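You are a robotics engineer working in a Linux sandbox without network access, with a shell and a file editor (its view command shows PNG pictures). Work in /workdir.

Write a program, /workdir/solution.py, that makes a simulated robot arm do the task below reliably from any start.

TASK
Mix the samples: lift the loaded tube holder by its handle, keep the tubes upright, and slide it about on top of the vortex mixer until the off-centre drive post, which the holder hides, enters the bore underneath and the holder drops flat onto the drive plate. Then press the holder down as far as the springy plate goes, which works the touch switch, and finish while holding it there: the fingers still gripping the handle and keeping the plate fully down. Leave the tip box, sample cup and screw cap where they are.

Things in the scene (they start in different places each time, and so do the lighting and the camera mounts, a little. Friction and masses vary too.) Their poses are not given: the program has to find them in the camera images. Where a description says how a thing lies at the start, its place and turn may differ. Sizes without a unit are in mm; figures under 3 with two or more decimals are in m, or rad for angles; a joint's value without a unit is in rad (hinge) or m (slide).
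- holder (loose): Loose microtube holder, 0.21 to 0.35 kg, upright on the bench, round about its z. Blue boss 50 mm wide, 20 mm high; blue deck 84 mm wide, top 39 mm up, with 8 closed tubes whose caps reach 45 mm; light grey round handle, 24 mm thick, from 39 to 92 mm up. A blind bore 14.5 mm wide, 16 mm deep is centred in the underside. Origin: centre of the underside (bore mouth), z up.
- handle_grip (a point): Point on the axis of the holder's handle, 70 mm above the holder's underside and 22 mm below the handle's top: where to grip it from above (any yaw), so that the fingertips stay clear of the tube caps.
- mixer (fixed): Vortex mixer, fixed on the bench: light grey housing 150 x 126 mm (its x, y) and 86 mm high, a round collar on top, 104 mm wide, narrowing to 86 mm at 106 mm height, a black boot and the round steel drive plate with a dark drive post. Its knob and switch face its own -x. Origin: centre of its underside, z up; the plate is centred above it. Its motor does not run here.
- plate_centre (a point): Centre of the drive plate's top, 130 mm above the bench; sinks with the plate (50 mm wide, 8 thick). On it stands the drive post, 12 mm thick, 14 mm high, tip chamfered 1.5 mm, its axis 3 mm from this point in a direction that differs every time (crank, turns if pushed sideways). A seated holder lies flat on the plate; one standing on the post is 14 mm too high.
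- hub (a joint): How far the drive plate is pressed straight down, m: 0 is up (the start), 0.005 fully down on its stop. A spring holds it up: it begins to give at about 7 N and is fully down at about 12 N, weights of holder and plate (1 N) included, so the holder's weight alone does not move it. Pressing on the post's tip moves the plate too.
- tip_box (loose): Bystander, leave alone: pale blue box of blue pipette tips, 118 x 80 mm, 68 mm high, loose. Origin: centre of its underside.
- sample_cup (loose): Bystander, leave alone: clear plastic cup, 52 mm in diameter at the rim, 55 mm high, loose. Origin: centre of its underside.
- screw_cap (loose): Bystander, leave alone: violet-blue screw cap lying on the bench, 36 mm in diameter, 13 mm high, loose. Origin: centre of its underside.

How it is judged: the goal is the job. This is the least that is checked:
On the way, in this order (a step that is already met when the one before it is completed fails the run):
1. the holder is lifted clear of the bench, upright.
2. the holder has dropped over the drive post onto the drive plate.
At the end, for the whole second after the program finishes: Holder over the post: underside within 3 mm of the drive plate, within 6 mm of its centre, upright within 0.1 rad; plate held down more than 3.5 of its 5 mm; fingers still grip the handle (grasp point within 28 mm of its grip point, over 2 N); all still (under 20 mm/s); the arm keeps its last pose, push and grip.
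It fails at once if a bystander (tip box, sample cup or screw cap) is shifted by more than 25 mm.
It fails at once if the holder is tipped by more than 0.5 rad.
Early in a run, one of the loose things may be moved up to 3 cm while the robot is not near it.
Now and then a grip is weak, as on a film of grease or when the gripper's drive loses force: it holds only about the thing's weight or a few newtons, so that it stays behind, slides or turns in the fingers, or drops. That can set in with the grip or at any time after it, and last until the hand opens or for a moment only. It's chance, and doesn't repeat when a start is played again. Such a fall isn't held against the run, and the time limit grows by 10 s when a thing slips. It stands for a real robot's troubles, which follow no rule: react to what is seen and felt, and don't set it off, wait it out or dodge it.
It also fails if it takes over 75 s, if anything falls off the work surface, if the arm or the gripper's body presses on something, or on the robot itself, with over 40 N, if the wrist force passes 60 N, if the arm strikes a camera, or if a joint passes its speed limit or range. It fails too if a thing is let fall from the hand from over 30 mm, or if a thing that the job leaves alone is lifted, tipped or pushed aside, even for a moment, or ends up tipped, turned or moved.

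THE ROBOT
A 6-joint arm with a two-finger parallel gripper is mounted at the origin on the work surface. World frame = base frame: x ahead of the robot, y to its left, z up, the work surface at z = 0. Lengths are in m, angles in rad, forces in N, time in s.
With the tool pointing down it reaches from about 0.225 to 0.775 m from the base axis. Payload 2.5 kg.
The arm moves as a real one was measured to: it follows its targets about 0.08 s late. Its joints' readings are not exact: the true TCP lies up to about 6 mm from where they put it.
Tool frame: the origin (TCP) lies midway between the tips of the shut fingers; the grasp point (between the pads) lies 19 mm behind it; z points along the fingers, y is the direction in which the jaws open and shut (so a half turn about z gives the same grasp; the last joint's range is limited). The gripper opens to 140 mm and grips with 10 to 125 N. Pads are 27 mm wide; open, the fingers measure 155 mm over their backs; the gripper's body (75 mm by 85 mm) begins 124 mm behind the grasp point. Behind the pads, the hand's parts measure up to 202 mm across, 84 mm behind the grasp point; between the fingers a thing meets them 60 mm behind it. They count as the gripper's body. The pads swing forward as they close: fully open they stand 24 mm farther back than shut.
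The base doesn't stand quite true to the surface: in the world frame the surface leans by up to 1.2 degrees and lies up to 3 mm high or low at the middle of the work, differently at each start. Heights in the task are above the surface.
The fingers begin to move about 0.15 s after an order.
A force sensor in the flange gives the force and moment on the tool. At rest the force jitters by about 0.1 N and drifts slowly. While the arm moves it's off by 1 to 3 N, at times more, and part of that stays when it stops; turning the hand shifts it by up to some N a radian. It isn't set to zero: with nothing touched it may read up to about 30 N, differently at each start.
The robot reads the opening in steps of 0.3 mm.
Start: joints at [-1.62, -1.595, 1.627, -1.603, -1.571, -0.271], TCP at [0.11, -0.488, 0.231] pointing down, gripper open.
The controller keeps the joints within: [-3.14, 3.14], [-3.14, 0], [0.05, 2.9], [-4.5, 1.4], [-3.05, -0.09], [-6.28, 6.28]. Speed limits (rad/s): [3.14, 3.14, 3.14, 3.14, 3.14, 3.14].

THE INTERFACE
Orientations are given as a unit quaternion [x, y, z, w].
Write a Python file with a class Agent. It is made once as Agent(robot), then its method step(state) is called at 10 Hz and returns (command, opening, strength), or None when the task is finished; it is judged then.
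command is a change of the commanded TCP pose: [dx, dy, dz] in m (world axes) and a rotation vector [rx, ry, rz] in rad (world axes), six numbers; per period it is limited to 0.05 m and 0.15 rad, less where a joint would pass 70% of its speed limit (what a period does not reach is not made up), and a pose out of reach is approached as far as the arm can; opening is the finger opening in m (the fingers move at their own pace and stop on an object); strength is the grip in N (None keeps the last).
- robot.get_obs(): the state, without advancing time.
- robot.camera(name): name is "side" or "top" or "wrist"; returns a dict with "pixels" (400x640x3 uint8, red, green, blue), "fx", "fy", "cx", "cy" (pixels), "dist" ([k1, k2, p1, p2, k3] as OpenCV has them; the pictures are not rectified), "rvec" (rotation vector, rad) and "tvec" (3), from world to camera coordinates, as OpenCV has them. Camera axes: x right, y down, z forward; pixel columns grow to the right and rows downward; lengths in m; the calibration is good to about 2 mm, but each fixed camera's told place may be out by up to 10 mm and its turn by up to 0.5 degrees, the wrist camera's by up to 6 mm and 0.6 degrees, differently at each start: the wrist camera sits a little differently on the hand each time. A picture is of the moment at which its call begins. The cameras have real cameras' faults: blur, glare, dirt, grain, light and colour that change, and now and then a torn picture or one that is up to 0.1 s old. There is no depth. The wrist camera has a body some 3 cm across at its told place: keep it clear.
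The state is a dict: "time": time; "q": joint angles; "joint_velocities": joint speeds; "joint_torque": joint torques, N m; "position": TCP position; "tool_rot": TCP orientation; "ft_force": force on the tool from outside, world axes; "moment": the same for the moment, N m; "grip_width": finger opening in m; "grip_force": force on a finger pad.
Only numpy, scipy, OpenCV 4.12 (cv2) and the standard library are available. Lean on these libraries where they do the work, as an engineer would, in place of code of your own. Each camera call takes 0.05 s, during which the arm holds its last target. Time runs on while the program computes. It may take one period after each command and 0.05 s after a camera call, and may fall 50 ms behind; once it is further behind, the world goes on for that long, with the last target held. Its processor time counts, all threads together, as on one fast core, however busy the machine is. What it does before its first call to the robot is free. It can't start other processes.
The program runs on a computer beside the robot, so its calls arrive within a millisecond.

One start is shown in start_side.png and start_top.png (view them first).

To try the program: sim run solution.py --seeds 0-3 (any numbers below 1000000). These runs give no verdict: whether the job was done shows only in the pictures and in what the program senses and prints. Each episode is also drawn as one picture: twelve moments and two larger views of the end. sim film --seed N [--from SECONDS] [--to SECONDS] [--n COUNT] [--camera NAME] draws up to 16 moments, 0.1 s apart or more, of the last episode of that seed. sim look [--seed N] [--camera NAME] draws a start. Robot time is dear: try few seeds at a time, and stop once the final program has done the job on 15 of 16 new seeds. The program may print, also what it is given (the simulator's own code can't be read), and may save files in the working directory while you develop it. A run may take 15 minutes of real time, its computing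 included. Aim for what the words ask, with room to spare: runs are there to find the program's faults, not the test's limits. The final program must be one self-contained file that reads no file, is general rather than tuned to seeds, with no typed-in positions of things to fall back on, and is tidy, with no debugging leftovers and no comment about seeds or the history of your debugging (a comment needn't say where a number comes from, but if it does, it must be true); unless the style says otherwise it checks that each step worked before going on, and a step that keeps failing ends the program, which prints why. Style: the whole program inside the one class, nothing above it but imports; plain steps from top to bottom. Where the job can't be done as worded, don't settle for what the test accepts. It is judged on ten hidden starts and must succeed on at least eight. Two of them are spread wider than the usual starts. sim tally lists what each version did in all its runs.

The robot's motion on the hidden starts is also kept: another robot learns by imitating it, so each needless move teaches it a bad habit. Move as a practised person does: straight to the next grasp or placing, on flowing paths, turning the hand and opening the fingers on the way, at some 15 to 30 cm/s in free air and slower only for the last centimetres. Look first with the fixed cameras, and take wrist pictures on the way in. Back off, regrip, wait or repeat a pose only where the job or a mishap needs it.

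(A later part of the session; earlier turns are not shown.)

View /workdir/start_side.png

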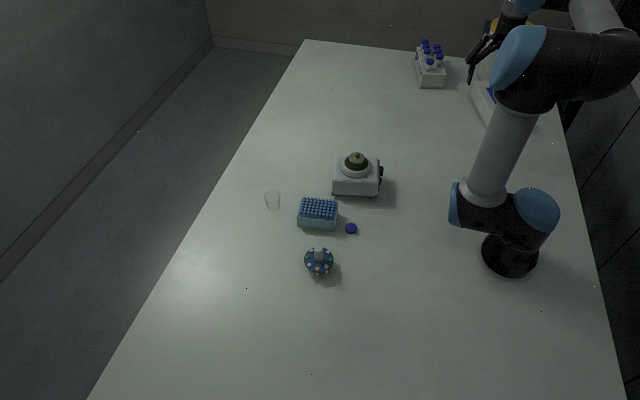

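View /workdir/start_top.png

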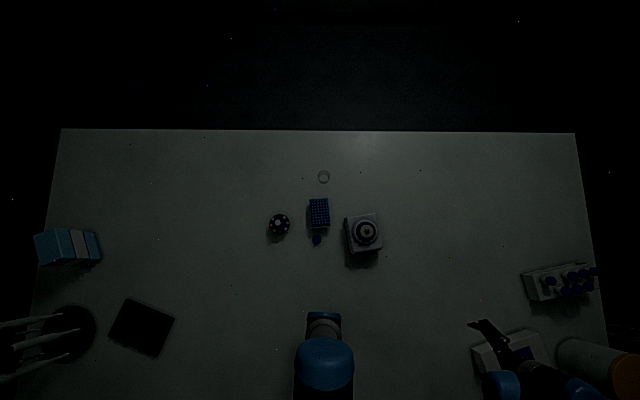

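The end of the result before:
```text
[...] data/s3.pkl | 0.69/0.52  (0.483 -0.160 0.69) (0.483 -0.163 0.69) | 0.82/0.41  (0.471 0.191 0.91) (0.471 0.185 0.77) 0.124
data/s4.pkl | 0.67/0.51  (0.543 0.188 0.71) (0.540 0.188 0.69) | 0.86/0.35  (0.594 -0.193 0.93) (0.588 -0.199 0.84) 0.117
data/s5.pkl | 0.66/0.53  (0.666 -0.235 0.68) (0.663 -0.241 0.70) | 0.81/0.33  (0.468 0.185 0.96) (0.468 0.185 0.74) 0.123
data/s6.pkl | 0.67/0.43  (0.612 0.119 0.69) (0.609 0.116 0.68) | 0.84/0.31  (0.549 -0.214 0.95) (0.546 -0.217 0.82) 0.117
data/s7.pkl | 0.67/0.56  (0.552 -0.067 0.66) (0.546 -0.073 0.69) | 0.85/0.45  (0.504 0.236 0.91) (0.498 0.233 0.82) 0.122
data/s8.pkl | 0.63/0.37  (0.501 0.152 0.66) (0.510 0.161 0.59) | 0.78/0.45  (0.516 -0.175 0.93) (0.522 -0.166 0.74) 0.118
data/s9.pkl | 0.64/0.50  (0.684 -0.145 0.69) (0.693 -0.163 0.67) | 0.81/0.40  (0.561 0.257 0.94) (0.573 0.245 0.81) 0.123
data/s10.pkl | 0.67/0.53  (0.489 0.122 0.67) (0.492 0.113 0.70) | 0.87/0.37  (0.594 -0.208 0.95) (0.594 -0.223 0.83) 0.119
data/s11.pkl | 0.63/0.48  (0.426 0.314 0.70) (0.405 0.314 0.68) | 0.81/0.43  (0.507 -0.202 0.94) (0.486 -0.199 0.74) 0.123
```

```bash
cd /workdir; cat > probe.py <<'E'
import pickle, time, numpy as np, cv2
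from scipy.spatial.transform import Rotation as Rot
E
sed -n '3,/^if __name__/p' coarse.py | head -n -1 >> probe.py
cat >> probe.py <<'E'
class Agent:
    def __init__(s, robot): s.r=robot; s.g=s.run(); s.log=[]; s.pics=[]; s.open=.14; s.tag=''
    def step(s, st):
        s.st=st; s.log.append((s.tag,st,getattr(s,'p',None)))
        c=next(s.g,None)
        if c is None:
            fn='data/probe_%d.pkl'%time.time_ns(); pickle.dump((s.log,s.pics),open(fn,'wb')); print(fn)
        return c
    def pic(s,n='wrist'):
        st=s.r.get_obs(); c=s.r.camera(n); s.pics.append((s.tag,n,st,c)); return c
    def go(s,p,yaw,T,every=0):
        p0,y0=s.p.copy(),s.yaw; n=int(T*10)
        for i in range(1,n+1):
            u=i/n;u=u*u*(3-2*u);q=p0+(np.array(p)-p0)*u;y=y0+(yaw-y0)*u
            c=[*(q-s.p),0,0,y-s.yaw];s.p=q;s.yaw=y
            yield c,s.open,40
            if every and i%every==0: s.pic()
    def run(s):
        s.p=s.st['position'].copy();R=Rot.from_quat(s.st['tool_rot']).as_matrix();s.yaw=np.arctan2(R[1,0],R[0,0])
        cs=[s.pic('side'),s.pic('top')];s.pic();res=[]
        for model,z in ((HOLDER,.039),(MIXER,.118)):
            Ss=[score(c,model,z,(.15,-.55),(.85,.55)) for c in cs]
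            C=cv2.GaussianBlur(sum(cv2.dilate(S[0],np.ones((7,7))) for S in Ss),(0,0),2)
            i,j=np.unravel_index(C.argmax(),C.shape);res.append(np.array([Ss[0][1][i],Ss[0][2][j]]))
        h,m=res;print(h,m); s.pics.append(('res',h,m,None))
        d=(m-h)/np.linalg.norm(m-h);yaw=np.sign(d[1])*1.0
        s.tag='transit';s.open=.07
        yield from s.go([*h,.2],yaw,4,5)
        s.tag='down'
        yield from s.go([*h,.105],yaw,1.2,3)
        yield from s.go([*h,.052],yaw,1,3)
        s.tag='close';s.open=0
        yield from s.go(s.p,yaw,1.2,6)
        s.tag='lift'
        yield from s.go([*h,.22],yaw,1.5,5)
        s.tag='carry'
        yield from s.go([*(m-d*.12),.22],yaw,1.5,3)
        yield from s.go([*m,.215],yaw,2,2)
        s.tag='touch'
        yield from s.go(s.p,yaw,.5)
        f0=s.st['ft_force'][2]
        for i in range(90):
            if s.st['ft_force'][2]-f0>18: break
            s.p=s.p-[0,0,.0007]
            yield [0,0,-.0007,0,0,0],0,40
        s.tag='hold'
        yield from s.go(s.p,yaw,1,10)
E
sim run probe.py --seeds 1-4
```

```text
seed 1: stopped at 6.58 s: the force at the wrist passed 60 N (6.58 s, 0.07 s of it while the program computed)
  peaks (forces smoothed over 0.04 s; joint_speed as a share of its limit): {'wrist_N': 62.98, 'joint_speed': 0.15}
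  printed:
    [ 0.591 -0.148] [0.501 0.197]
seed 2: ran (21.81 s, 0.06 s of it while the program computed)
  peaks (forces smoothed over 0.04 s; joint_speed as a share of its limit): {'wrist_N': 22.64, 'joint_speed': 0.28}
  printed:
    [0.66  0.218] [ 0.522 -0.208]
    data/probe_1799213496515833668.pkl
seed 3: ran (20.61 s, 0.06 s of it while the program computed)
  peaks (forces smoothed over 0.04 s; joint_speed as a share of its limit): {'wrist_N': 19.95, 'joint_speed': 0.15}
  printed:
    [ 0.483 -0.163] [0.471 0.188]
    data/probe_1799213494531569158.pkl
seed 4: ran (26.21 s, 0.06 s of it while the program computed)
  peaks (forces smoothed over 0.04 s; joint_speed as a share of its limit): {'wrist_N': 5.12, 'joint_speed': 0.28}
  printed:
    [0.543 0.188] [ 0.591 -0.196]
    data/probe_1799213497586316053.pkl
seed 1 drawn, picture: /workdir/pics/film_16_1.png
seed 2 drawn, picture: /workdir/pics/film_16_2.png
seed 3 drawn, picture: /workdir/pics/film_16_3.png
seed 4 drawn, picture: /workdir/pics/film_16_4.png
4 run
```

View /workdir/pics/film_16_1.png

```bash
cd /workdir; cd data; mv probe_1799213496515833668.pkl p2.pkl; mv probe_1799213494531569158.pkl p3.pkl; mv probe_1799213497586316053.pkl p4.pkl; cd ..
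python3 - <<'E'
import pickle,numpy as np,cv2
np.set_printoptions(precision=4,suppress=True,linewidth=200)
for k in (2,3,4):
    log,pics=pickle.load(open(f'data/p{k}.pkl','rb'))
    W=[(i,p) for i,p in enumerate(pics) if p[1] is not None and isinstance(p[1],str) and p[1]=='wrist']
    print([(i,p[0]) for i,p in W])
    T=[]
    for i in (8,10,12,14,18,20,22,27,29,31,33,len(pics)-1):
        im=pics[i][3]['pixels'][...,::-1].copy();cv2.putText(im,f'{i} {pics[i][0]} {pics[i][2]["position"]}',(5,20),0,.5,(0,0,255),1);T.append(im)
    cv2.imwrite(f'pics/w{k}.png',np.vstack([np.hstack(T[i:i+3]) for i in (0,3,6,9)]))
log,pics=pickle.load(open(f'data/p3.pkl','rb'))
f0=log[0][1]['ft_force']
for tag,s,p in log[1:]: print(tag,round(s['time'],2),p,(s['position']-p)*1000,(s['ft_force']-f0).round(1),s['moment'].round(2),round(s['grip_width'],4),round(s['grip_force'],1))
E
```

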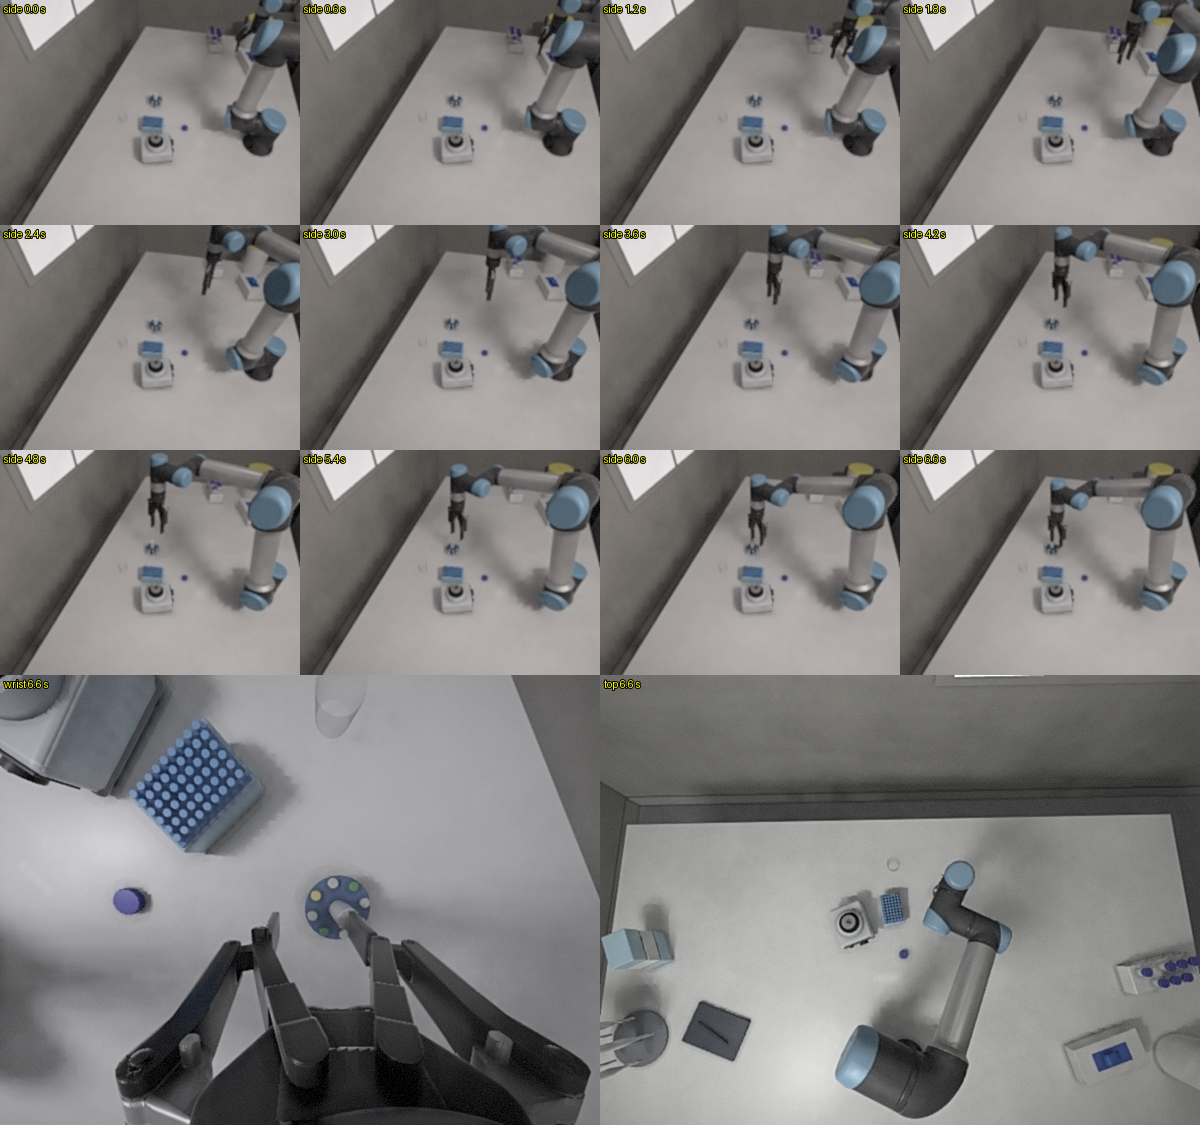

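```text
[(2, ''), (4, 'transit'), (5, 'transit'), (6, 'transit'), (7, 'transit'), (8, 'transit'), (9, 'transit'), (10, 'transit'), (11, 'transit'), (12, 'down'), (13, 'down'), (14, 'down'), (15, 'down'), (16, 'down'), (17, 'down'), (18, 'down'), (19, 'close'), (20, 'close'), (21, 'lift'), (22, 'lift'), (23, 'lift'), (24, 'carry'), (25, 'carry'), (26, 'carry'), (27, 'carry'), (28, 'carry'), (29, 'carry'), (30, 'carry'), (31, 'carry'), (32, 'carry'), (33, 'carry'), (34, 'carry'), (35, 'carry'), (36, 'carry'), (37, 'carry'), (38, 'carry'), (39, 'hold')]
[(2, ''), (4, 'transit'), (5, 'transit'), (6, 'transit'), (7, 'transit'), (8, 'transit'), (9, 'transit'), (10, 'transit'), (11, 'transit'), (12, 'down'), (13, 'down'), (14, 'down'), (15, 'down'), (16, 'down'), (17, 'down'), (18, 'down'), (19, 'close'), (20, 'close'), (21, 'lift'), (22, 'lift'), (23, 'lift'), (24, 'carry'), (25, 'carry'), (26, 'carry'), (27, 'carry'), (28, 'carry'), (29, 'carry'), (30, 'carry'), (31, 'carry'), (32, 'carry'), (33, 'carry'), (34, 'carry'), (35, 'carry'), (36, 'carry'), (37, 'carry'), (38, 'carry'), (39, 'hold')]
[(2, ''), (4, 'transit'), (5, 'transit'), (6, 'transit'), (7, 'transit'), (8, 'transit'), (9, 'transit'), (10, 'transit'), (11, 'transit'), (12, 'down'), (13, 'down'), (14, 'down'), (15, 'down'), (16, 'down'), (17, 'down'), (18, 'down'), (19, 'close'), (20, 'close'), (21, 'lift'), (22, 'lift'), (23, 'lift'), (24, 'carry'), (25, 'carry'), (26, 'carry'), (27, 'carry'), (28, 'carry'), (29, 'carry'), (30, 'carry'), (31, 'carry'), (32, 'carry'), (33, 'carry'), (34, 'carry'), (35, 'carry'), (36, 'carry'), (37, 'carry'), (38, 'carry'), (39, 'hold')]
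transit 0.31 [ 0.1107 -0.4872  0.2311] [-0.4782 -0.3912  0.0375] [ 0.1  0.2 -0.3] [-0.01 -0.1   0.07] 0.1401 0.0
transit 0.41 [ 0.1127 -0.4854  0.231 ] [-1.44   -1.2533  0.0968] [-0.1 -0.5 -1.2] [-0.04 -0.09  0.06] 0.1301 0.0
transit 0.51 [ 0.116  -0.4826  0.2307] [-2.4229 -2.0712  0.1661] [-1.2 -1.7 -0.3] [-0.04 -0.08  0.06] 0.1051 0.0
transit 0.61 [ 0.1205 -0.4787  0.2303] [-3.3194 -2.8618  0.2373] [-1.2 -0.5 -0.3] [-0.03 -0.07  0.06] 0.0801 0.0
transit 0.71 [ 0.126  -0.4738  0.2299] [-4.1468 -3.6066  0.3047] [-0.2 -0.7 -1.1] [-0.02 -0.09  0.06] 0.0701 0.0
transit 0.86 [ 0.1327 -0.468   0.2293] [-4.6181 -3.9747  0.3357] [-0.8  0.2 -1.4] [-0.06 -0.04  0.06] 0.0701 0.0
transit 0.96 [ 0.1403 -0.4614  0.2287] [-5.6617 -4.966   0.4482] [-0.4 -0.2 -1. ] [-0.01 -0.09  0.06] 0.0701 0.0
transit 1.06 [ 0.1488 -0.454   0.2279] [-6.3468 -5.5584  0.4924] [-0.3  0.2 -2.1] [-0.02 -0.09  0.07] 0.0701 0.0
transit 1.16 [ 0.1582 -0.4458  0.2272] [-6.9778 -6.1255  0.5815] [-0.1  0.1 -1.2] [-0.02 -0.09  0.06] 0.0701 0.0
transit 1.26 [ 0.1683 -0.437   0.2263] [-7.5439 -6.6264  0.6243] [-0.8 -1.4 -1.2] [-0.01 -0.09  0.06] 0.0701 0.0
transit 1.41 [ 0.1791 -0.4276  0.2254] [-7.4867 -6.5633  0.6056] [-0.6 -1.2 -1.9] [-0.09  0.    0.06] 0.0701 0.0
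transit 1.51 [ 0.1906 -0.4176  0.2245] [-8.5508 -7.5247  0.6828] [-1.5 -1.7 -1.7] [-0.03 -0.09  0.05] 0.0701 0.0
transit 1.61 [ 0.2026 -0.4071  0.2235] [-8.9772 -7.9226  0.7644] [-2.  -1.2  0.9] [-0.01 -0.08  0.05] 0.0701 0.0
transit 1.71 [ 0.2151 -0.3963  0.2224] [-9.3306 -8.2445  0.8003] [-0.1 -0.8  0.1] [-0.02 -0.09  0.04] 0.0701 0.0
transit 1.81 [ 0.228  -0.385   0.2213] [-9.6415 -8.5236  0.8247] [-0.2 -1.4 -1.6] [-0.02 -0.1   0.05] 0.0701 0.0
transit 1.96 [ 0.2413 -0.3734  0.2202] [-9.1533 -8.1022  0.8035] [-0.5 -2.9 -1.4] [-0.12  0.02  0.04] 0.0701 0.0
transit 2.06 [ 0.2549 -0.3616  0.2191] [-10.1078  -8.9546   0.8488] [-2.5  0.6 -0.3] [-0.   -0.09  0.04] 0.0701 0.0
transit 2.16 [ 0.2686 -0.3497  0.2179] [-10.2855  -9.1537   0.9193] [-2.1 -0.5 -0.6] [-0.01 -0.1   0.02] 0.0701 0.0
transit 2.26 [ 0.2825 -0.3375  0.2168] [-10.3884  -9.215    0.8867] [ 0.3 -0.2 -1.3] [-0.   -0.1   0.02] 0.0701 0.0
transit 2.36 [ 0.2965 -0.3254  0.2156] [-10.4554  -9.2652   0.8991] [-0.9  0.2 -1.8] [-0.01 -0.09  0.02] 0.0701 0.0
transit 2.51 [ 0.3105 -0.3132  0.2144] [-9.6113 -8.5149  0.8399] [-3.3 -2.  -0.9] [-0.12  0.02  0.  ] 0.0701 0.0
transit 2.61 [ 0.3244 -0.3011  0.2133] [-10.4029  -9.2366   0.9006] [-1.5 -0.5 -1.9] [-0.01 -0.09  0.01] 0.0701 0.0
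transit 2.71 [ 0.3382 -0.2891  0.2121] [-10.3443  -9.1641   0.8256] [-1.4 -0.5 -1.5] [ 0.   -0.1   0.01] 0.0701 0.0
transit 2.81 [ 0.3517 -0.2773  0.211 ] [-10.1771  -9.0357   0.8765] [-1.4 -0.9 -1.2] [-0.01 -0.1   0.  ] 0.0701 0.0
transit 2.91 [ 0.365  -0.2658  0.2099] [-9.9762 -8.8273  0.8474] [-2.9 -0.6 -3. ] [-0.01 -0.09 -0.  ] 0.0701 0.0
transit 3.06 [ 0.3779 -0.2545  0.2088] [-8.9216 -7.8522  0.7405] [-3.7 -2.3 -1.2] [-0.1   0.02 -0.01] 0.0701 0.0
transit 3.16 [ 0.3904 -0.2436  0.2077] [-9.4171 -8.3223  0.8121] [-3.2 -0.5 -1.7] [-0.01 -0.09 -0.02] 0.0701 0.0
transit 3.26 [ 0.4024 -0.2331  0.2067] [-9.0686 -8.0161  0.7821] [-1.1 -0.8 -0.9] [-0.   -0.1  -0.02] 0.0701 0.0
transit 3.36 [ 0.4139 -0.2232  0.2058] [-8.6408 -7.6428  0.7562] [-1.9 -2.6 -1.3] [ 0.   -0.11 -0.02] 0.0701 0.0
transit 3.46 [ 0.4247 -0.2137  0.2049] [-8.1869 -7.2059  0.7108] [-2.9 -0.7 -1. ] [ 0.01 -0.1  -0.02] 0.0701 0.0
transit 3.61 [ 0.4349 -0.2049  0.204 ] [-7.0293 -6.1544  0.5822] [-3.3 -1.3 -0.9] [-0.06 -0.   -0.03] 0.0701 0.0
transit 3.71 [ 0.4442 -0.1968  0.2032] [-7.0973 -6.2521  0.6144] [-2.  -0.3 -0.5] [ 0.01 -0.1  -0.02] 0.0701 0.0
transit 3.81 [ 0.4527 -0.1894  0.2025] [-6.4951 -5.7043  0.5471] [-1.2  0.1 -0.5] [ 0.02 -0.1  -0.03] 0.0701 0.0
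transit 3.91 [ 0.4603 -0.1827  0.2019] [-5.7968 -5.0844  0.4939] [-1.7  0.2 -0.4] [ 0.01 -0.1  -0.03] 0.0701 0.0
transit 4.01 [ 0.467  -0.177   0.2013] [-5.0784 -4.4262  0.4189] [-1.7 -1.9 -0.3] [ 0.01 -0.11 -0.03] 0.0701 0.0
transit 4.16 [ 0.4726 -0.1721  0.2009] [-3.8948 -3.3713  0.3021] [-1.4 -1.4 -0.8] [-0.03 -0.06 -0.04] 0.0701 0.0
transit 4.26 [ 0.477  -0.1682  0.2005] [-3.452  -3.004   0.2798] [-1.5 -1.3 -0.8] [ 0.02 -0.1  -0.03] 0.0701 0.0
transit 4.36 [ 0.4803 -0.1654  0.2002] [-2.5684 -2.2069  0.2626] [-2.  -2.7 -0.6] [ 0.01 -0.11 -0.05] 0.0701 0.0
transit 4.46 [ 0.4823 -0.1636  0.2001] [-1.63   -1.395   0.1453] [-3.  -1.6 -0.2] [ 0.01 -0.11 -0.04] 0.0701 0.0
transit 4.56 [ 0.483 -0.163  0.2  ] [-0.6258 -0.5177  0.0366] [-2.3 -1.2 -1.1] [ 0.01 -0.11 -0.04] 0.0701 0.0
down 4.71 [ 0.483  -0.163   0.1981] [ 0.0113 -0.0156  1.2974] [-2.2 -0.7 -0.6] [ 0.01 -0.1  -0.04] 0.0701 0.0
down 4.81 [ 0.483 -0.163  0.193] [ 0.0577 -0.0438  3.709 ] [-2.1 -0.3 -0.2] [ 0.02 -0.1  -0.04] 0.0701 0.0
down 4.91 [ 0.483  -0.163   0.1852] [ 0.0891 -0.0699  5.8078] [-2.5 -0.4 -1. ] [ 0.   -0.1  -0.04] 0.0701 0.0
down 5.06 [ 0.483  -0.163   0.1754] [ 0.1526 -0.0884  6.8968] [-1.  -1.5  0.6] [-0.   -0.12 -0.05] 0.0701 0.0
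down 5.16 [ 0.483  -0.163   0.1643] [ 0.1231 -0.0615  8.3417] [-1.6 -1.5 -0.8] [ 0.   -0.09 -0.03] 0.0701 0.0
down 5.26 [ 0.483  -0.163   0.1525] [ 0.0755 -0.0601  8.8597] [-1.1 -2.3 -0.4] [ 0.   -0.09 -0.04] 0.0701 0.0
down 5.41 [ 0.483  -0.163   0.1407] [ 0.1359 -0.0893  8.2302] [-1.7 -1.6  0.9] [-0.01 -0.11 -0.04] 0.0701 0.0
down 5.51 [ 0.483  -0.163   0.1296] [ 0.0673 -0.0574  8.4411] [-2.  -1.1 -1.8] [ 0.01 -0.1  -0.04] 0.0701 0.0
down 5.61 [ 0.483  -0.163   0.1198] [-0.0202  0.0013  7.4238] [-1.4 -1.7 -0.6] [ 0.   -0.1  -0.04] 0.0701 0.0
down 5.76 [ 0.483 -0.163  0.112] [ 0.0368 -0.0369  5.4487] [-1.5 -1.2  1. ] [-0.   -0.11 -0.04] 0.0701 0.0
down 5.86 [ 0.483  -0.163   0.1069] [-0.0578  0.0316  4.0313] [-2.3 -1.6 -1.2] [ 0.   -0.08 -0.04] 0.0701 0.0
down 5.96 [ 0.483 -0.163  0.105] [-0.0863  0.0294  1.5891] [-1.4 -1.5 -0.9] [ 0.   -0.1  -0.05] 0.0701 0.0
down 6.11 [ 0.483  -0.163   0.1035] [-0.0111  0.0073  1.0339] [-1.9 -0.5  0.2] [ 0.02 -0.1  -0.04] 0.0701 0.0
down 6.21 [ 0.483  -0.163   0.0995] [ 0.0744 -0.0601  2.9258] [-2.1 -1.9  0.3] [-0.   -0.1  -0.04] 0.0701 0.0
down 6.31 [ 0.483  -0.163   0.0936] [ 0.0635 -0.0307  4.3755] [-2.2 -0.5 -0.1] [ 0.   -0.11 -0.05] 0.0701 0.0
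down 6.46 [ 0.483  -0.163   0.0863] [ 0.0787 -0.0579  5.0521] [-1.3 -1.3  0.7] [ 0.   -0.12 -0.04] 0.0701 0.0
down 6.56 [ 0.483  -0.163   0.0785] [ 0.0672 -0.0624  5.9095] [-2.2 -1.   0.1] [ 0.01 -0.1  -0.04] 0.0701 0.0
down 6.66 [ 0.483  -0.163   0.0707] [-0.0044 -0.0142  5.8695] [-2.1 -0.3 -0.5] [ 0.   -0.1  -0.04] 0.0701 0.0
down 6.81 [ 0.483  -0.163   0.0634] [ 0.0667 -0.0521  5.0483] [-2.1 -1.  -0.1] [-0.01 -0.1  -0.04] 0.0701 0.0
down 6.91 [ 0.483  -0.163   0.0575] [-0.0102 -0.0125  4.5518] [-1.6 -1.2 -0.5] [ 0.   -0.09 -0.04] 0.0701 0.0
down 7.01 [ 0.483  -0.163   0.0535] [-0.0904  0.0507  3.1131] [-1.6 -1.6 -0.7] [ 0.   -0.09 -0.05] 0.0701 0.0
down 7.16 [ 0.483 -0.163  0.052] [-0.0742  0.0135  1.0207] [-1.8 -1.6 -0.5] [-0.   -0.11 -0.04] 0.0701 0.0
close 7.26 [ 0.483 -0.163  0.052] [-0.0722  0.0434  0.0546] [-1.4 -1.5 -0.8] [ 0.01 -0.1  -0.05] 0.0701 0.0
close 7.36 [ 0.483 -0.163  0.052] [ 0.1761 -0.1469  0.1505] [-1.2 -1.6 -0.5] [-0.04 -0.25 -0.04] 0.06 0.0
close 7.46 [ 0.483 -0.163  0.052] [ 0.1043 -0.0965  0.1006] [-1.4 -2.  -0.1] [-0.14 -0.32 -0.05] 0.035 0.3
close 7.56 [ 0.483 -0.163  0.052] [ 0.2964 -0.2191  0.437 ] [-2.5 -1.   5. ] [ 0.06 -0.02 -0.04] 0.0222 39.0
close 7.66 [ 0.483 -0.163  0.052] [ 0.3307 -0.2536  0.4785] [-2.5 -1.2  5.2] [ 0.05 -0.03 -0.04] 0.0222 39.1
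close 7.76 [ 0.483 -0.163  0.052] [ 0.3138 -0.2258  0.4554] [-2.5 -1.2  5.3] [ 0.04 -0.02 -0.04] 0.0222 39.1
close 7.91 [ 0.483 -0.163  0.052] [ 0.3345 -0.2419  0.495 ] [-2.4 -1.3  5.2] [ 0.05 -0.02 -0.04] 0.0222 39.1
close 8.01 [ 0.483 -0.163  0.052] [ 0.3192 -0.2174  0.4613] [-2.5 -1.4  5.1] [ 0.05 -0.03 -0.04] 0.0222 39.1
close 8.11 [ 0.483 -0.163  0.052] [ 0.324  -0.2298  0.4726] [-2.3 -1.3  5.3] [ 0.05 -0.03 -0.04] 0.0222 39.1
close 8.21 [ 0.483 -0.163  0.052] [ 0.3301 -0.2076  0.4442] [-2.6 -1.4  5. ] [ 0.05 -0.03 -0.04] 0.0222 39.1
close 8.31 [ 0.483 -0.163  0.052] [ 0.3109 -0.2403  0.4701] [-2.7 -1.2  5.2] [ 0.05 -0.02 -0.04] 0.0222 39.1
close 8.41 [ 0.483 -0.163  0.052] [ 0.301  -0.2479  0.4501] [-2.3 -1.4  5.2] [ 0.05 -0.03 -0.04] 0.0222 39.1
lift 8.56 [ 0.483  -0.163   0.0541] [-0.0293 -0.0167 -1.3965] [-1.5 -1.1 -4.1] [ 0.01 -0.07 -0.04] 0.0222 38.9
lift 8.66 [ 0.483  -0.163   0.0602] [-0.3012  0.1802 -4.5446] [-1.8 -0.5 -3.8] [-0.01 -0.1  -0.05] 0.0222 39.0
lift 8.76 [ 0.483  -0.163   0.0695] [-0.2912  0.1763 -7.1109] [-1.9 -0.8 -4.3] [-0.02 -0.1  -0.04] 0.0222 39.0
lift 8.86 [ 0.483  -0.163   0.0815] [-0.2261  0.1219 -9.1515] [-2.2 -1.3 -4.6] [-0.03 -0.1  -0.04] 0.0222 39.0
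lift 8.96 [ 0.483  -0.163   0.0956] [ -0.1883   0.1235 -10.7753] [-0.9 -1.5 -4.1] [-0.03 -0.1  -0.04] 0.0222 39.0
lift 9.11 [ 0.483  -0.163   0.1111] [ -0.3218   0.1791 -11.1753] [-1.  -1.  -5.8] [ 0.01 -0.06 -0.04] 0.0222 39.0
lift 9.21 [ 0.483  -0.163   0.1276] [ -0.1532   0.1078 -12.663 ] [-2.1 -1.1 -3.2] [-0.03 -0.12 -0.05] 0.0222 39.0
lift 9.31 [ 0.483  -0.163   0.1444] [ -0.0525   0.0302 -12.8555] [-2.5 -2.2 -2.9] [-0.03 -0.12 -0.04] 0.0222 39.0
lift 9.41 [ 0.483  -0.163   0.1609] [ -0.0347   0.0303 -12.6552] [-2.3 -1.6 -3.2] [-0.03 -0.12 -0.04] 0.0222 39.0
lift 9.51 [ 0.483  -0.163   0.1764] [ -0.0253  -0.008  -11.9882] [-0.5 -1.9 -3.2] [-0.03 -0.12 -0.05] 0.0222 39.0
lift 9.66 [ 0.483  -0.163   0.1905] [ -0.212    0.1373 -10.0894] [-2.3 -1.  -4.5] [ 0.   -0.07 -0.03] 0.0222 39.0
lift 9.76 [ 0.483  -0.163   0.2025] [-0.0764  0.0413 -9.3897] [-1.9 -1.  -2.2] [-0.03 -0.12 -0.05] 0.0222 39.0
lift 9.86 [ 0.483  -0.163   0.2118] [-0.0066 -0.0035 -7.3279] [-2.1 -1.6 -3.3] [-0.03 -0.11 -0.04] 0.0222 39.0
lift 9.96 [ 0.483  -0.163   0.2179] [-0.0026 -0.0012 -4.8756] [-2.2 -1.5 -3.4] [-0.02 -0.11 -0.04] 0.0222 39.0
lift 10.06 [ 0.483 -0.163  0.22 ] [ 0.0191 -0.0179 -1.9469] [-2.1 -0.5 -3.6] [-0.02 -0.11 -0.04] 0.0222 39.0
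carry 10.21 [ 0.4829 -0.1601  0.22  ] [-0.0065 -2.0042 -0.1999] [-2.  -1.8 -3.6] [-0.08 -0.1  -0.05] 0.0222 39.0
carry 10.31 [ 0.4826 -0.1518  0.22  ] [ 0.0723 -5.8881 -0.2632] [-3.  -2.5 -3.4] [-0.12 -0.11 -0.03] 0.0222 39.0
carry 10.41 [ 0.4822 -0.139   0.22  ] [ 0.1871 -9.3219 -0.3341] [-2.5 -1.7 -4.2] [-0.11 -0.11 -0.03] 0.0222 39.0
carry 10.56 [ 0.4816 -0.1225  0.22  ] [  0.301  -11.4149  -0.2575] [-2.  -2.1 -3.3] [-0.27 -0.13 -0.04] 0.0222 39.0
carry 10.66 [ 0.481  -0.1031  0.22  ] [  0.4569 -14.3792  -0.2764] [-2.  -1.8 -4. ] [-0.09 -0.13 -0.05] 0.0222 39.0
carry 10.76 [ 0.4802 -0.0817  0.22  ] [  0.5596 -15.9799  -0.2265] [-2.2 -0.9 -4.7] [-0.05 -0.12 -0.04] 0.0222 39.0
carry 10.91 [ 0.4794 -0.059   0.22  ] [  0.5146 -15.7026  -0.242 ] [-2.2 -3.5 -2.9] [-0.32 -0.13 -0.03] 0.0222 39.0
carry 11.01 [ 0.4787 -0.0359  0.22  ] [  0.635  -17.331   -0.2241] [-0.5 -1.3 -3.9] [-0.05 -0.13 -0.05] 0.0222 39.0
carry 11.11 [ 0.4779 -0.0133  0.22  ] [  0.6583 -17.0494  -0.1706] [-2.2 -1.5 -3.2] [-0.01 -0.12 -0.04] 0.0222 39.0
carry 11.26 [0.4771 0.0082 0.22  ] [  0.4859 -14.8272  -0.1703] [-2.  -2.8 -4. ] [-0.3  -0.13 -0.04] 0.0222 39.0
carry 11.36 [0.4765 0.0275 0.22  ] [  0.4971 -14.6863  -0.2018] [-2.3 -1.  -2.1] [ 0.01 -0.11 -0.04] 0.0222 39.0
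carry 11.46 [0.4759 0.044  0.22  ] [  0.3891 -12.5975  -0.1718] [-3.1 -1.7 -3.5] [ 0.04 -0.11 -0.04] 0.0222 39.0
carry 11.61 [0.4755 0.0568 0.22  ] [ 0.1859 -8.8717 -0.204 ] [-1.4 -1.9 -3.8] [-0.16 -0.12 -0.04] 0.0222 39.0
carry 11.71 [0.4752 0.0651 0.22  ] [ 0.1057 -6.492  -0.1821] [-2.3 -0.6 -2.5] [ 0.07 -0.11 -0.04] 0.0222 39.0
carry 11.81 [0.4751 0.0681 0.22  ] [-0.0534 -2.5296 -0.1909] [-2.8 -0.8 -4.2] [ 0.09 -0.1  -0.05] 0.0222 39.0
carry 11.96 [0.4751 0.0689 0.22  ] [-0.1303 -0.5496 -0.1675] [-1.3 -0.8 -3.8] [-0.   -0.12 -0.04] 0.0222 39.0
carry 12.06 [0.475  0.0714 0.2199] [-0.0963 -1.7271 -0.1305] [-2.  -1.8 -3.3] [-0.04 -0.11 -0.04] 0.0222 39.0
carry 12.21 [0.4749 0.0754 0.2197] [-0.0463 -2.7305 -0.0958] [-2.5 -1.7 -2.8] [-0.07 -0.11 -0.04] 0.0222 39.0
carry 12.31 [0.4747 0.0805 0.2195] [ 0.0003 -3.8226 -0.0481] [-2.3 -1.7 -3.2] [-0.04 -0.11 -0.04] 0.0222 39.0
carry 12.46 [0.4745 0.0868 0.2192] [ 0.0124 -4.3419 -0.0331] [-2.  -2.2 -4. ] [-0.1  -0.11 -0.04] 0.0222 39.0
carry 12.56 [0.4742 0.094  0.2189] [ 0.0557 -5.3492  0.0153] [-0.8 -1.5 -3.2] [-0.02 -0.12 -0.04] 0.0222 39.0
carry 12.71 [0.4739 0.1019 0.2186] [ 0.0645 -5.4782  0.0121] [-1.7 -1.7 -3.4] [-0.13 -0.12 -0.05] 0.0222 39.0
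carry 12.81 [0.4737 0.1103 0.2182] [ 0.1354 -6.3151  0.0916] [-2.  -1.4 -2.2] [-0.01 -0.12 -0.04] 0.0222 39.0
carry 12.96 [0.4734 0.1191 0.2179] [ 0.09   -6.1193  0.0389] [-1.  -2.2 -3.4] [-0.13 -0.12 -0.04] 0.0222 39.0
carry 13.06 [0.4731 0.128  0.2175] [ 0.1461 -6.7706  0.0968] [-1.9 -1.7 -2.8] [-0.01 -0.11 -0.04] 0.0222 39.0
carry 13.21 [0.4727 0.137  0.2171] [ 0.0837 -6.2337  0.0416] [-2.3 -1.5 -3.2] [-0.12 -0.12 -0.04] 0.0222 39.0
carry 13.31 [0.4724 0.1458 0.2168] [ 0.1132 -6.6515  0.0718] [-2.6 -1.6 -2.6] [ 0.   -0.11 -0.04] 0.0222 39.0
carry 13.46 [0.4722 0.1542 0.2164] [ 0.0589 -5.8653  0.0415] [-1.5 -2.1 -2.8] [-0.11 -0.11 -0.04] 0.0222 39.0
carry 13.56 [0.4719 0.1621 0.2161] [ 0.0889 -6.0168  0.0565] [-2.4 -1.7 -4.6] [ 0.   -0.11 -0.04] 0.0222 39.0
carry 13.71 [0.4716 0.1693 0.2158] [ 0.0325 -4.9965 -0.0071] [-2.2 -2.3 -3.7] [-0.09 -0.11 -0.04] 0.0222 39.0
carry 13.81 [0.4714 0.1755 0.2155] [ 0.0157 -4.7787 -0.0096] [-2.3 -2.  -2.7] [ 0.01 -0.11 -0.05] 0.0222 39.0
carry 13.96 [0.4712 0.1807 0.2153] [-0.013  -3.6246 -0.0648] [-2.2 -1.9 -2.5] [-0.06 -0.12 -0.04] 0.0222 39.0
carry 14.06 [0.4711 0.1846 0.2151] [-0.0381 -3.0552 -0.0789] [-3.7 -1.1 -2.9] [ 0.02 -0.1  -0.03] 0.0222 39.0
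carry 14.21 [0.471  0.1871 0.215 ] [-0.0812 -1.7515 -0.1338] [-2.  -1.7 -2.9] [-0.02 -0.12 -0.04] 0.0222 39.0
carry 14.31 [0.471 0.188 0.215] [-0.1319 -0.7738 -0.1855] [-1.7 -1.2 -3.9] [ 0.02 -0.1  -0.03] 0.0222 39.0
touch 14.46 [0.471 0.188 0.215] [-0.1592 -0.0178 -0.216 ] [-1.7 -2.  -3.6] [-0.01 -0.11 -0.04] 0.0222 39.0
touch 14.56 [0.471 0.188 0.215] [-0.1434 -0.0001 -0.2053] [-1.7 -1.9 -3.9] [-0.   -0.11 -0.04] 0.0222 39.0
touch 14.66 [0.471 0.188 0.215] [-0.1691 -0.0047 -0.209 ] [-2.  -1.8 -3.5] [-0.01 -0.11 -0.04] 0.0222 39.0
touch 14.76 [0.471 0.188 0.215] [-0.1459 -0.0181 -0.2218] [-1.9 -1.9 -3.7] [-0.   -0.1  -0.04] 0.0222 39.0
touch 14.86 [0.471 0.188 0.215] [-0.1442 -0.0262 -0.2124] [-1.7 -2.1 -3.6] [-0.   -0.11 -0.04] 0.0222 39.0
touch 14.96 [0.471  0.188  0.2143] [-0.1219 -0.0237  0.2755] [-2.  -1.4 -3.6] [-0.   -0.11 -0.04] 0.0222 39.0
touch 15.06 [0.471  0.188  0.2136] [-0.1548 -0.0374  0.313 ] [-2.6 -2.2 -3.4] [-0.01 -0.09 -0.04] 0.0222 39.0
touch 15.16 [0.471  0.188  0.2129] [-0.1568 -0.0235  0.3097] [-1.8 -1.8 -2.8] [ 0.   -0.11 -0.04] 0.0222 39.0
touch 15.26 [0.471  0.188  0.2122] [-0.1573 -0.0312  0.3007] [-2.1 -1.4 -2.8] [ 0.01 -0.12 -0.04] 0.0222 39.0
touch 15.36 [0.471  0.188  0.2115] [-0.162  -0.0199  0.3117] [-1.9 -1.4 -2.8] [-0.   -0.11 -0.04] 0.0222 39.0
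touch 15.46 [0.471  0.188  0.2108] [-0.1591 -0.0237  0.3088] [-1.7 -1.8 -3.3] [-0.   -0.12 -0.05] 0.0222 39.0
touch 15.56 [0.471  0.188  0.2101] [-0.1515 -0.0187  0.3048] [-1.4 -1.8 -3.2] [ 0.   -0.11 -0.05] 0.0222 39.0
touch 15.66 [0.471  0.188  0.2094] [-0.1486 -0.0225  0.2939] [-1.1 -1.3 -2.4] [ 0.01 -0.12 -0.04] 0.0222 39.0
touch 15.76 [0.471  0.188  0.2087] [-0.1469 -0.0182  0.3088] [-0.6 -1.4 -3. ] [ 0.01 -0.13 -0.05] 0.0222 39.0
touch 15.86 [0.471 0.188 0.208] [-0.1434 -0.0018  0.3427] [-1.5 -1.4 -3. ] [-0.   -0.12 -0.05] 0.0222 39.0
touch 15.96 [0.471  0.188  0.2073] [-0.1606 -0.0121  0.3226] [-1.4 -1.6 -2.3] [ 0.01 -0.12 -0.04] 0.0222 39.0
touch 16.06 [0.471  0.188  0.2066] [-0.1419 -0.0034  0.3286] [-2.  -1.8 -3.3] [ 0.   -0.11 -0.05] 0.0222 39.0
touch 16.16 [0.471  0.188  0.2059] [-0.1525 -0.007   0.3134] [-2.1 -1.4 -3.1] [-0.   -0.11 -0.05] 0.0222 39.0
touch 16.26 [0.471  0.188  0.2052] [-0.1568 -0.0276  0.3183] [-2.1 -1.3 -2. ] [ 0.02 -0.11 -0.03] 0.0222 39.0
touch 16.36 [0.471  0.188  0.2045] [-0.145  -0.0322  0.3082] [-2.1 -1.7 -2.6] [ 0.01 -0.11 -0.03] 0.0222 39.0
touch 16.46 [0.471  0.188  0.2038] [-0.1535 -0.0255  0.311 ] [-2.4 -1.6 -2.5] [ 0.01 -0.11 -0.04] 0.0222 39.0
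touch 16.56 [0.471  0.188  0.2031] [-0.1711 -0.0133  0.2963] [-2.4 -1.3 -3.2] [ 0.   -0.1  -0.04] 0.0222 39.0
touch 16.66 [0.471  0.188  0.2024] [-0.1566 -0.0376  0.3275] [-2.6 -1.2 -2.9] [ 0.   -0.11 -0.04] 0.0222 39.0
touch 16.76 [0.471  0.188  0.2017] [-0.1451 -0.0221  0.339 ] [-2.5 -1.4 -3.1] [-0.01 -0.1  -0.04] 0.0222 39.0
touch 16.86 [0.471 0.188 0.201] [-0.1428 -0.0177  0.3248] [-2.8 -1.1 -3.4] [ 0.   -0.09 -0.04] 0.0222 39.0
touch 16.96 [0.471  0.188  0.2003] [-0.1583 -0.0118  0.3071] [-2.4 -0.6 -2.5] [ 0.02 -0.1  -0.04] 0.0222 39.0
touch 17.06 [0.471  0.188  0.1996] [-0.1473 -0.0106  0.3189] [-1.9 -0.7 -2.6] [ 0.02 -0.11 -0.04] 0.0222 39.0
touch 17.16 [0.471  0.188  0.1989] [-0.1808 -0.0161  0.3026] [-1.5 -0.7 -2.8] [ 0.02 -0.12 -0.04] 0.0222 39.0
touch 17.26 [0.471  0.188  0.1982] [-0.1603 -0.0179  0.3076] [-1.4 -0.8 -3. ] [ 0.02 -0.12 -0.04] 0.0222 39.0
touch 17.36 [0.471  0.188  0.1975] [0.0029 0.0521 0.5926] [-3.1 -0.5  3.9] [ 0.15  0.38 -0.04] 0.0222 39.5
touch 17.46 [0.471  0.188  0.1968] [0.0288 0.071  0.7785] [-3.3 -0.6  3.9] [ 0.14  0.43 -0.04] 0.0222 39.6
touch 17.56 [0.471  0.188  0.1961] [0.043  0.0986 0.8332] [-3.5 -0.4  4.2] [ 0.15  0.46 -0.04] 0.0222 39.6
touch 17.66 [0.471  0.188  0.1954] [0.0609 0.0846 0.8693] [-3.1 -1.1  5. ] [ 0.15  0.49 -0.05] 0.0222 39.6
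touch 17.76 [0.471  0.188  0.1947] [0.0712 0.0941 0.9383] [-2.7 -0.4  5.7] [ 0.17  0.52 -0.04] 0.0222 39.7
touch 17.86 [0.471 0.188 0.194] [0.0942 0.121  0.9502] [-3.4 -0.2  6.1] [ 0.18  0.56 -0.04] 0.0222 39.7
touch 17.96 [0.471  0.188  0.1933] [0.1278 0.1307 1.0079] [-3.5 -0.5  7.1] [ 0.2   0.59 -0.05] 0.0222 39.8
touch 18.06 [0.471  0.188  0.1926] [0.1276 0.1466 1.0479] [-3.8 -1.   6.9] [ 0.19  0.62 -0.04] 0.0222 39.8
touch 18.16 [0.471  0.188  0.1919] [0.1595 0.1343 1.107 ] [-3.2 -1.5  8.4] [ 0.2   0.65 -0.04] 0.0222 39.9
touch 18.26 [0.471  0.188  0.1912] [0.3499 0.2411 1.4967] [-4.7 -1.  16.8] [ 0.34  1.31 -0.05] 0.0222 40.6
hold 18.36 [0.471  0.188  0.1912] [0.4635 0.3031 1.397 ] [-5.2 -0.7 19.7] [ 0.37  1.64 -0.05] 0.0222 40.8
hold 18.46 [0.471  0.188  0.1912] [0.4602 0.3181 1.4045] [-5.2 -1.  19.4] [ 0.35  1.63 -0.05] 0.0222 40.8
hold 18.56 [0.471  0.188  0.1912] [0.4476 0.319  1.4138] [-5.3 -1.  19.2] [ 0.35  1.62 -0.05] 0.0222 40.8
hold 18.66 [0.471  0.188  0.1912] [0.4521 0.3154 1.415 ] [-5.2 -1.2 19.3] [ 0.35  1.63 -0.05] 0.0222 40.8
hold 18.76 [0.471  0.188  0.1912] [0.4417 0.3042 1.3962] [-5.1 -0.9 19.2] [ 0.36  1.63 -0.05] 0.0222 40.8
hold 18.86 [0.471  0.188  0.1912] [0.4469 0.3113 1.4079] [-5.1 -0.9 19.2] [ 0.35  1.63 -0.05] 0.0222 40.8
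hold 18.96 [0.471  0.188  0.1912] [0.4494 0.3133 1.3763] [-5.3 -1.  19.3] [ 0.36  1.63 -0.06] 0.0222 40.8
hold 19.06 [0.471  0.188  0.1912] [0.4532 0.2919 1.3798] [-5.1 -1.3 19.4] [ 0.35  1.62 -0.04] 0.0222 40.8
hold 19.16 [0.471  0.188  0.1912] [0.4568 0.3083 1.4197] [-5.2 -1.1 19.1] [ 0.36  1.63 -0.05] 0.0222 40.8
hold 19.26 [0.471  0.188  0.1912] [0.4376 0.3037 1.395 ] [-5.3 -1.1 19.3] [ 0.36  1.62 -0.05] 0.0222 40.8
```

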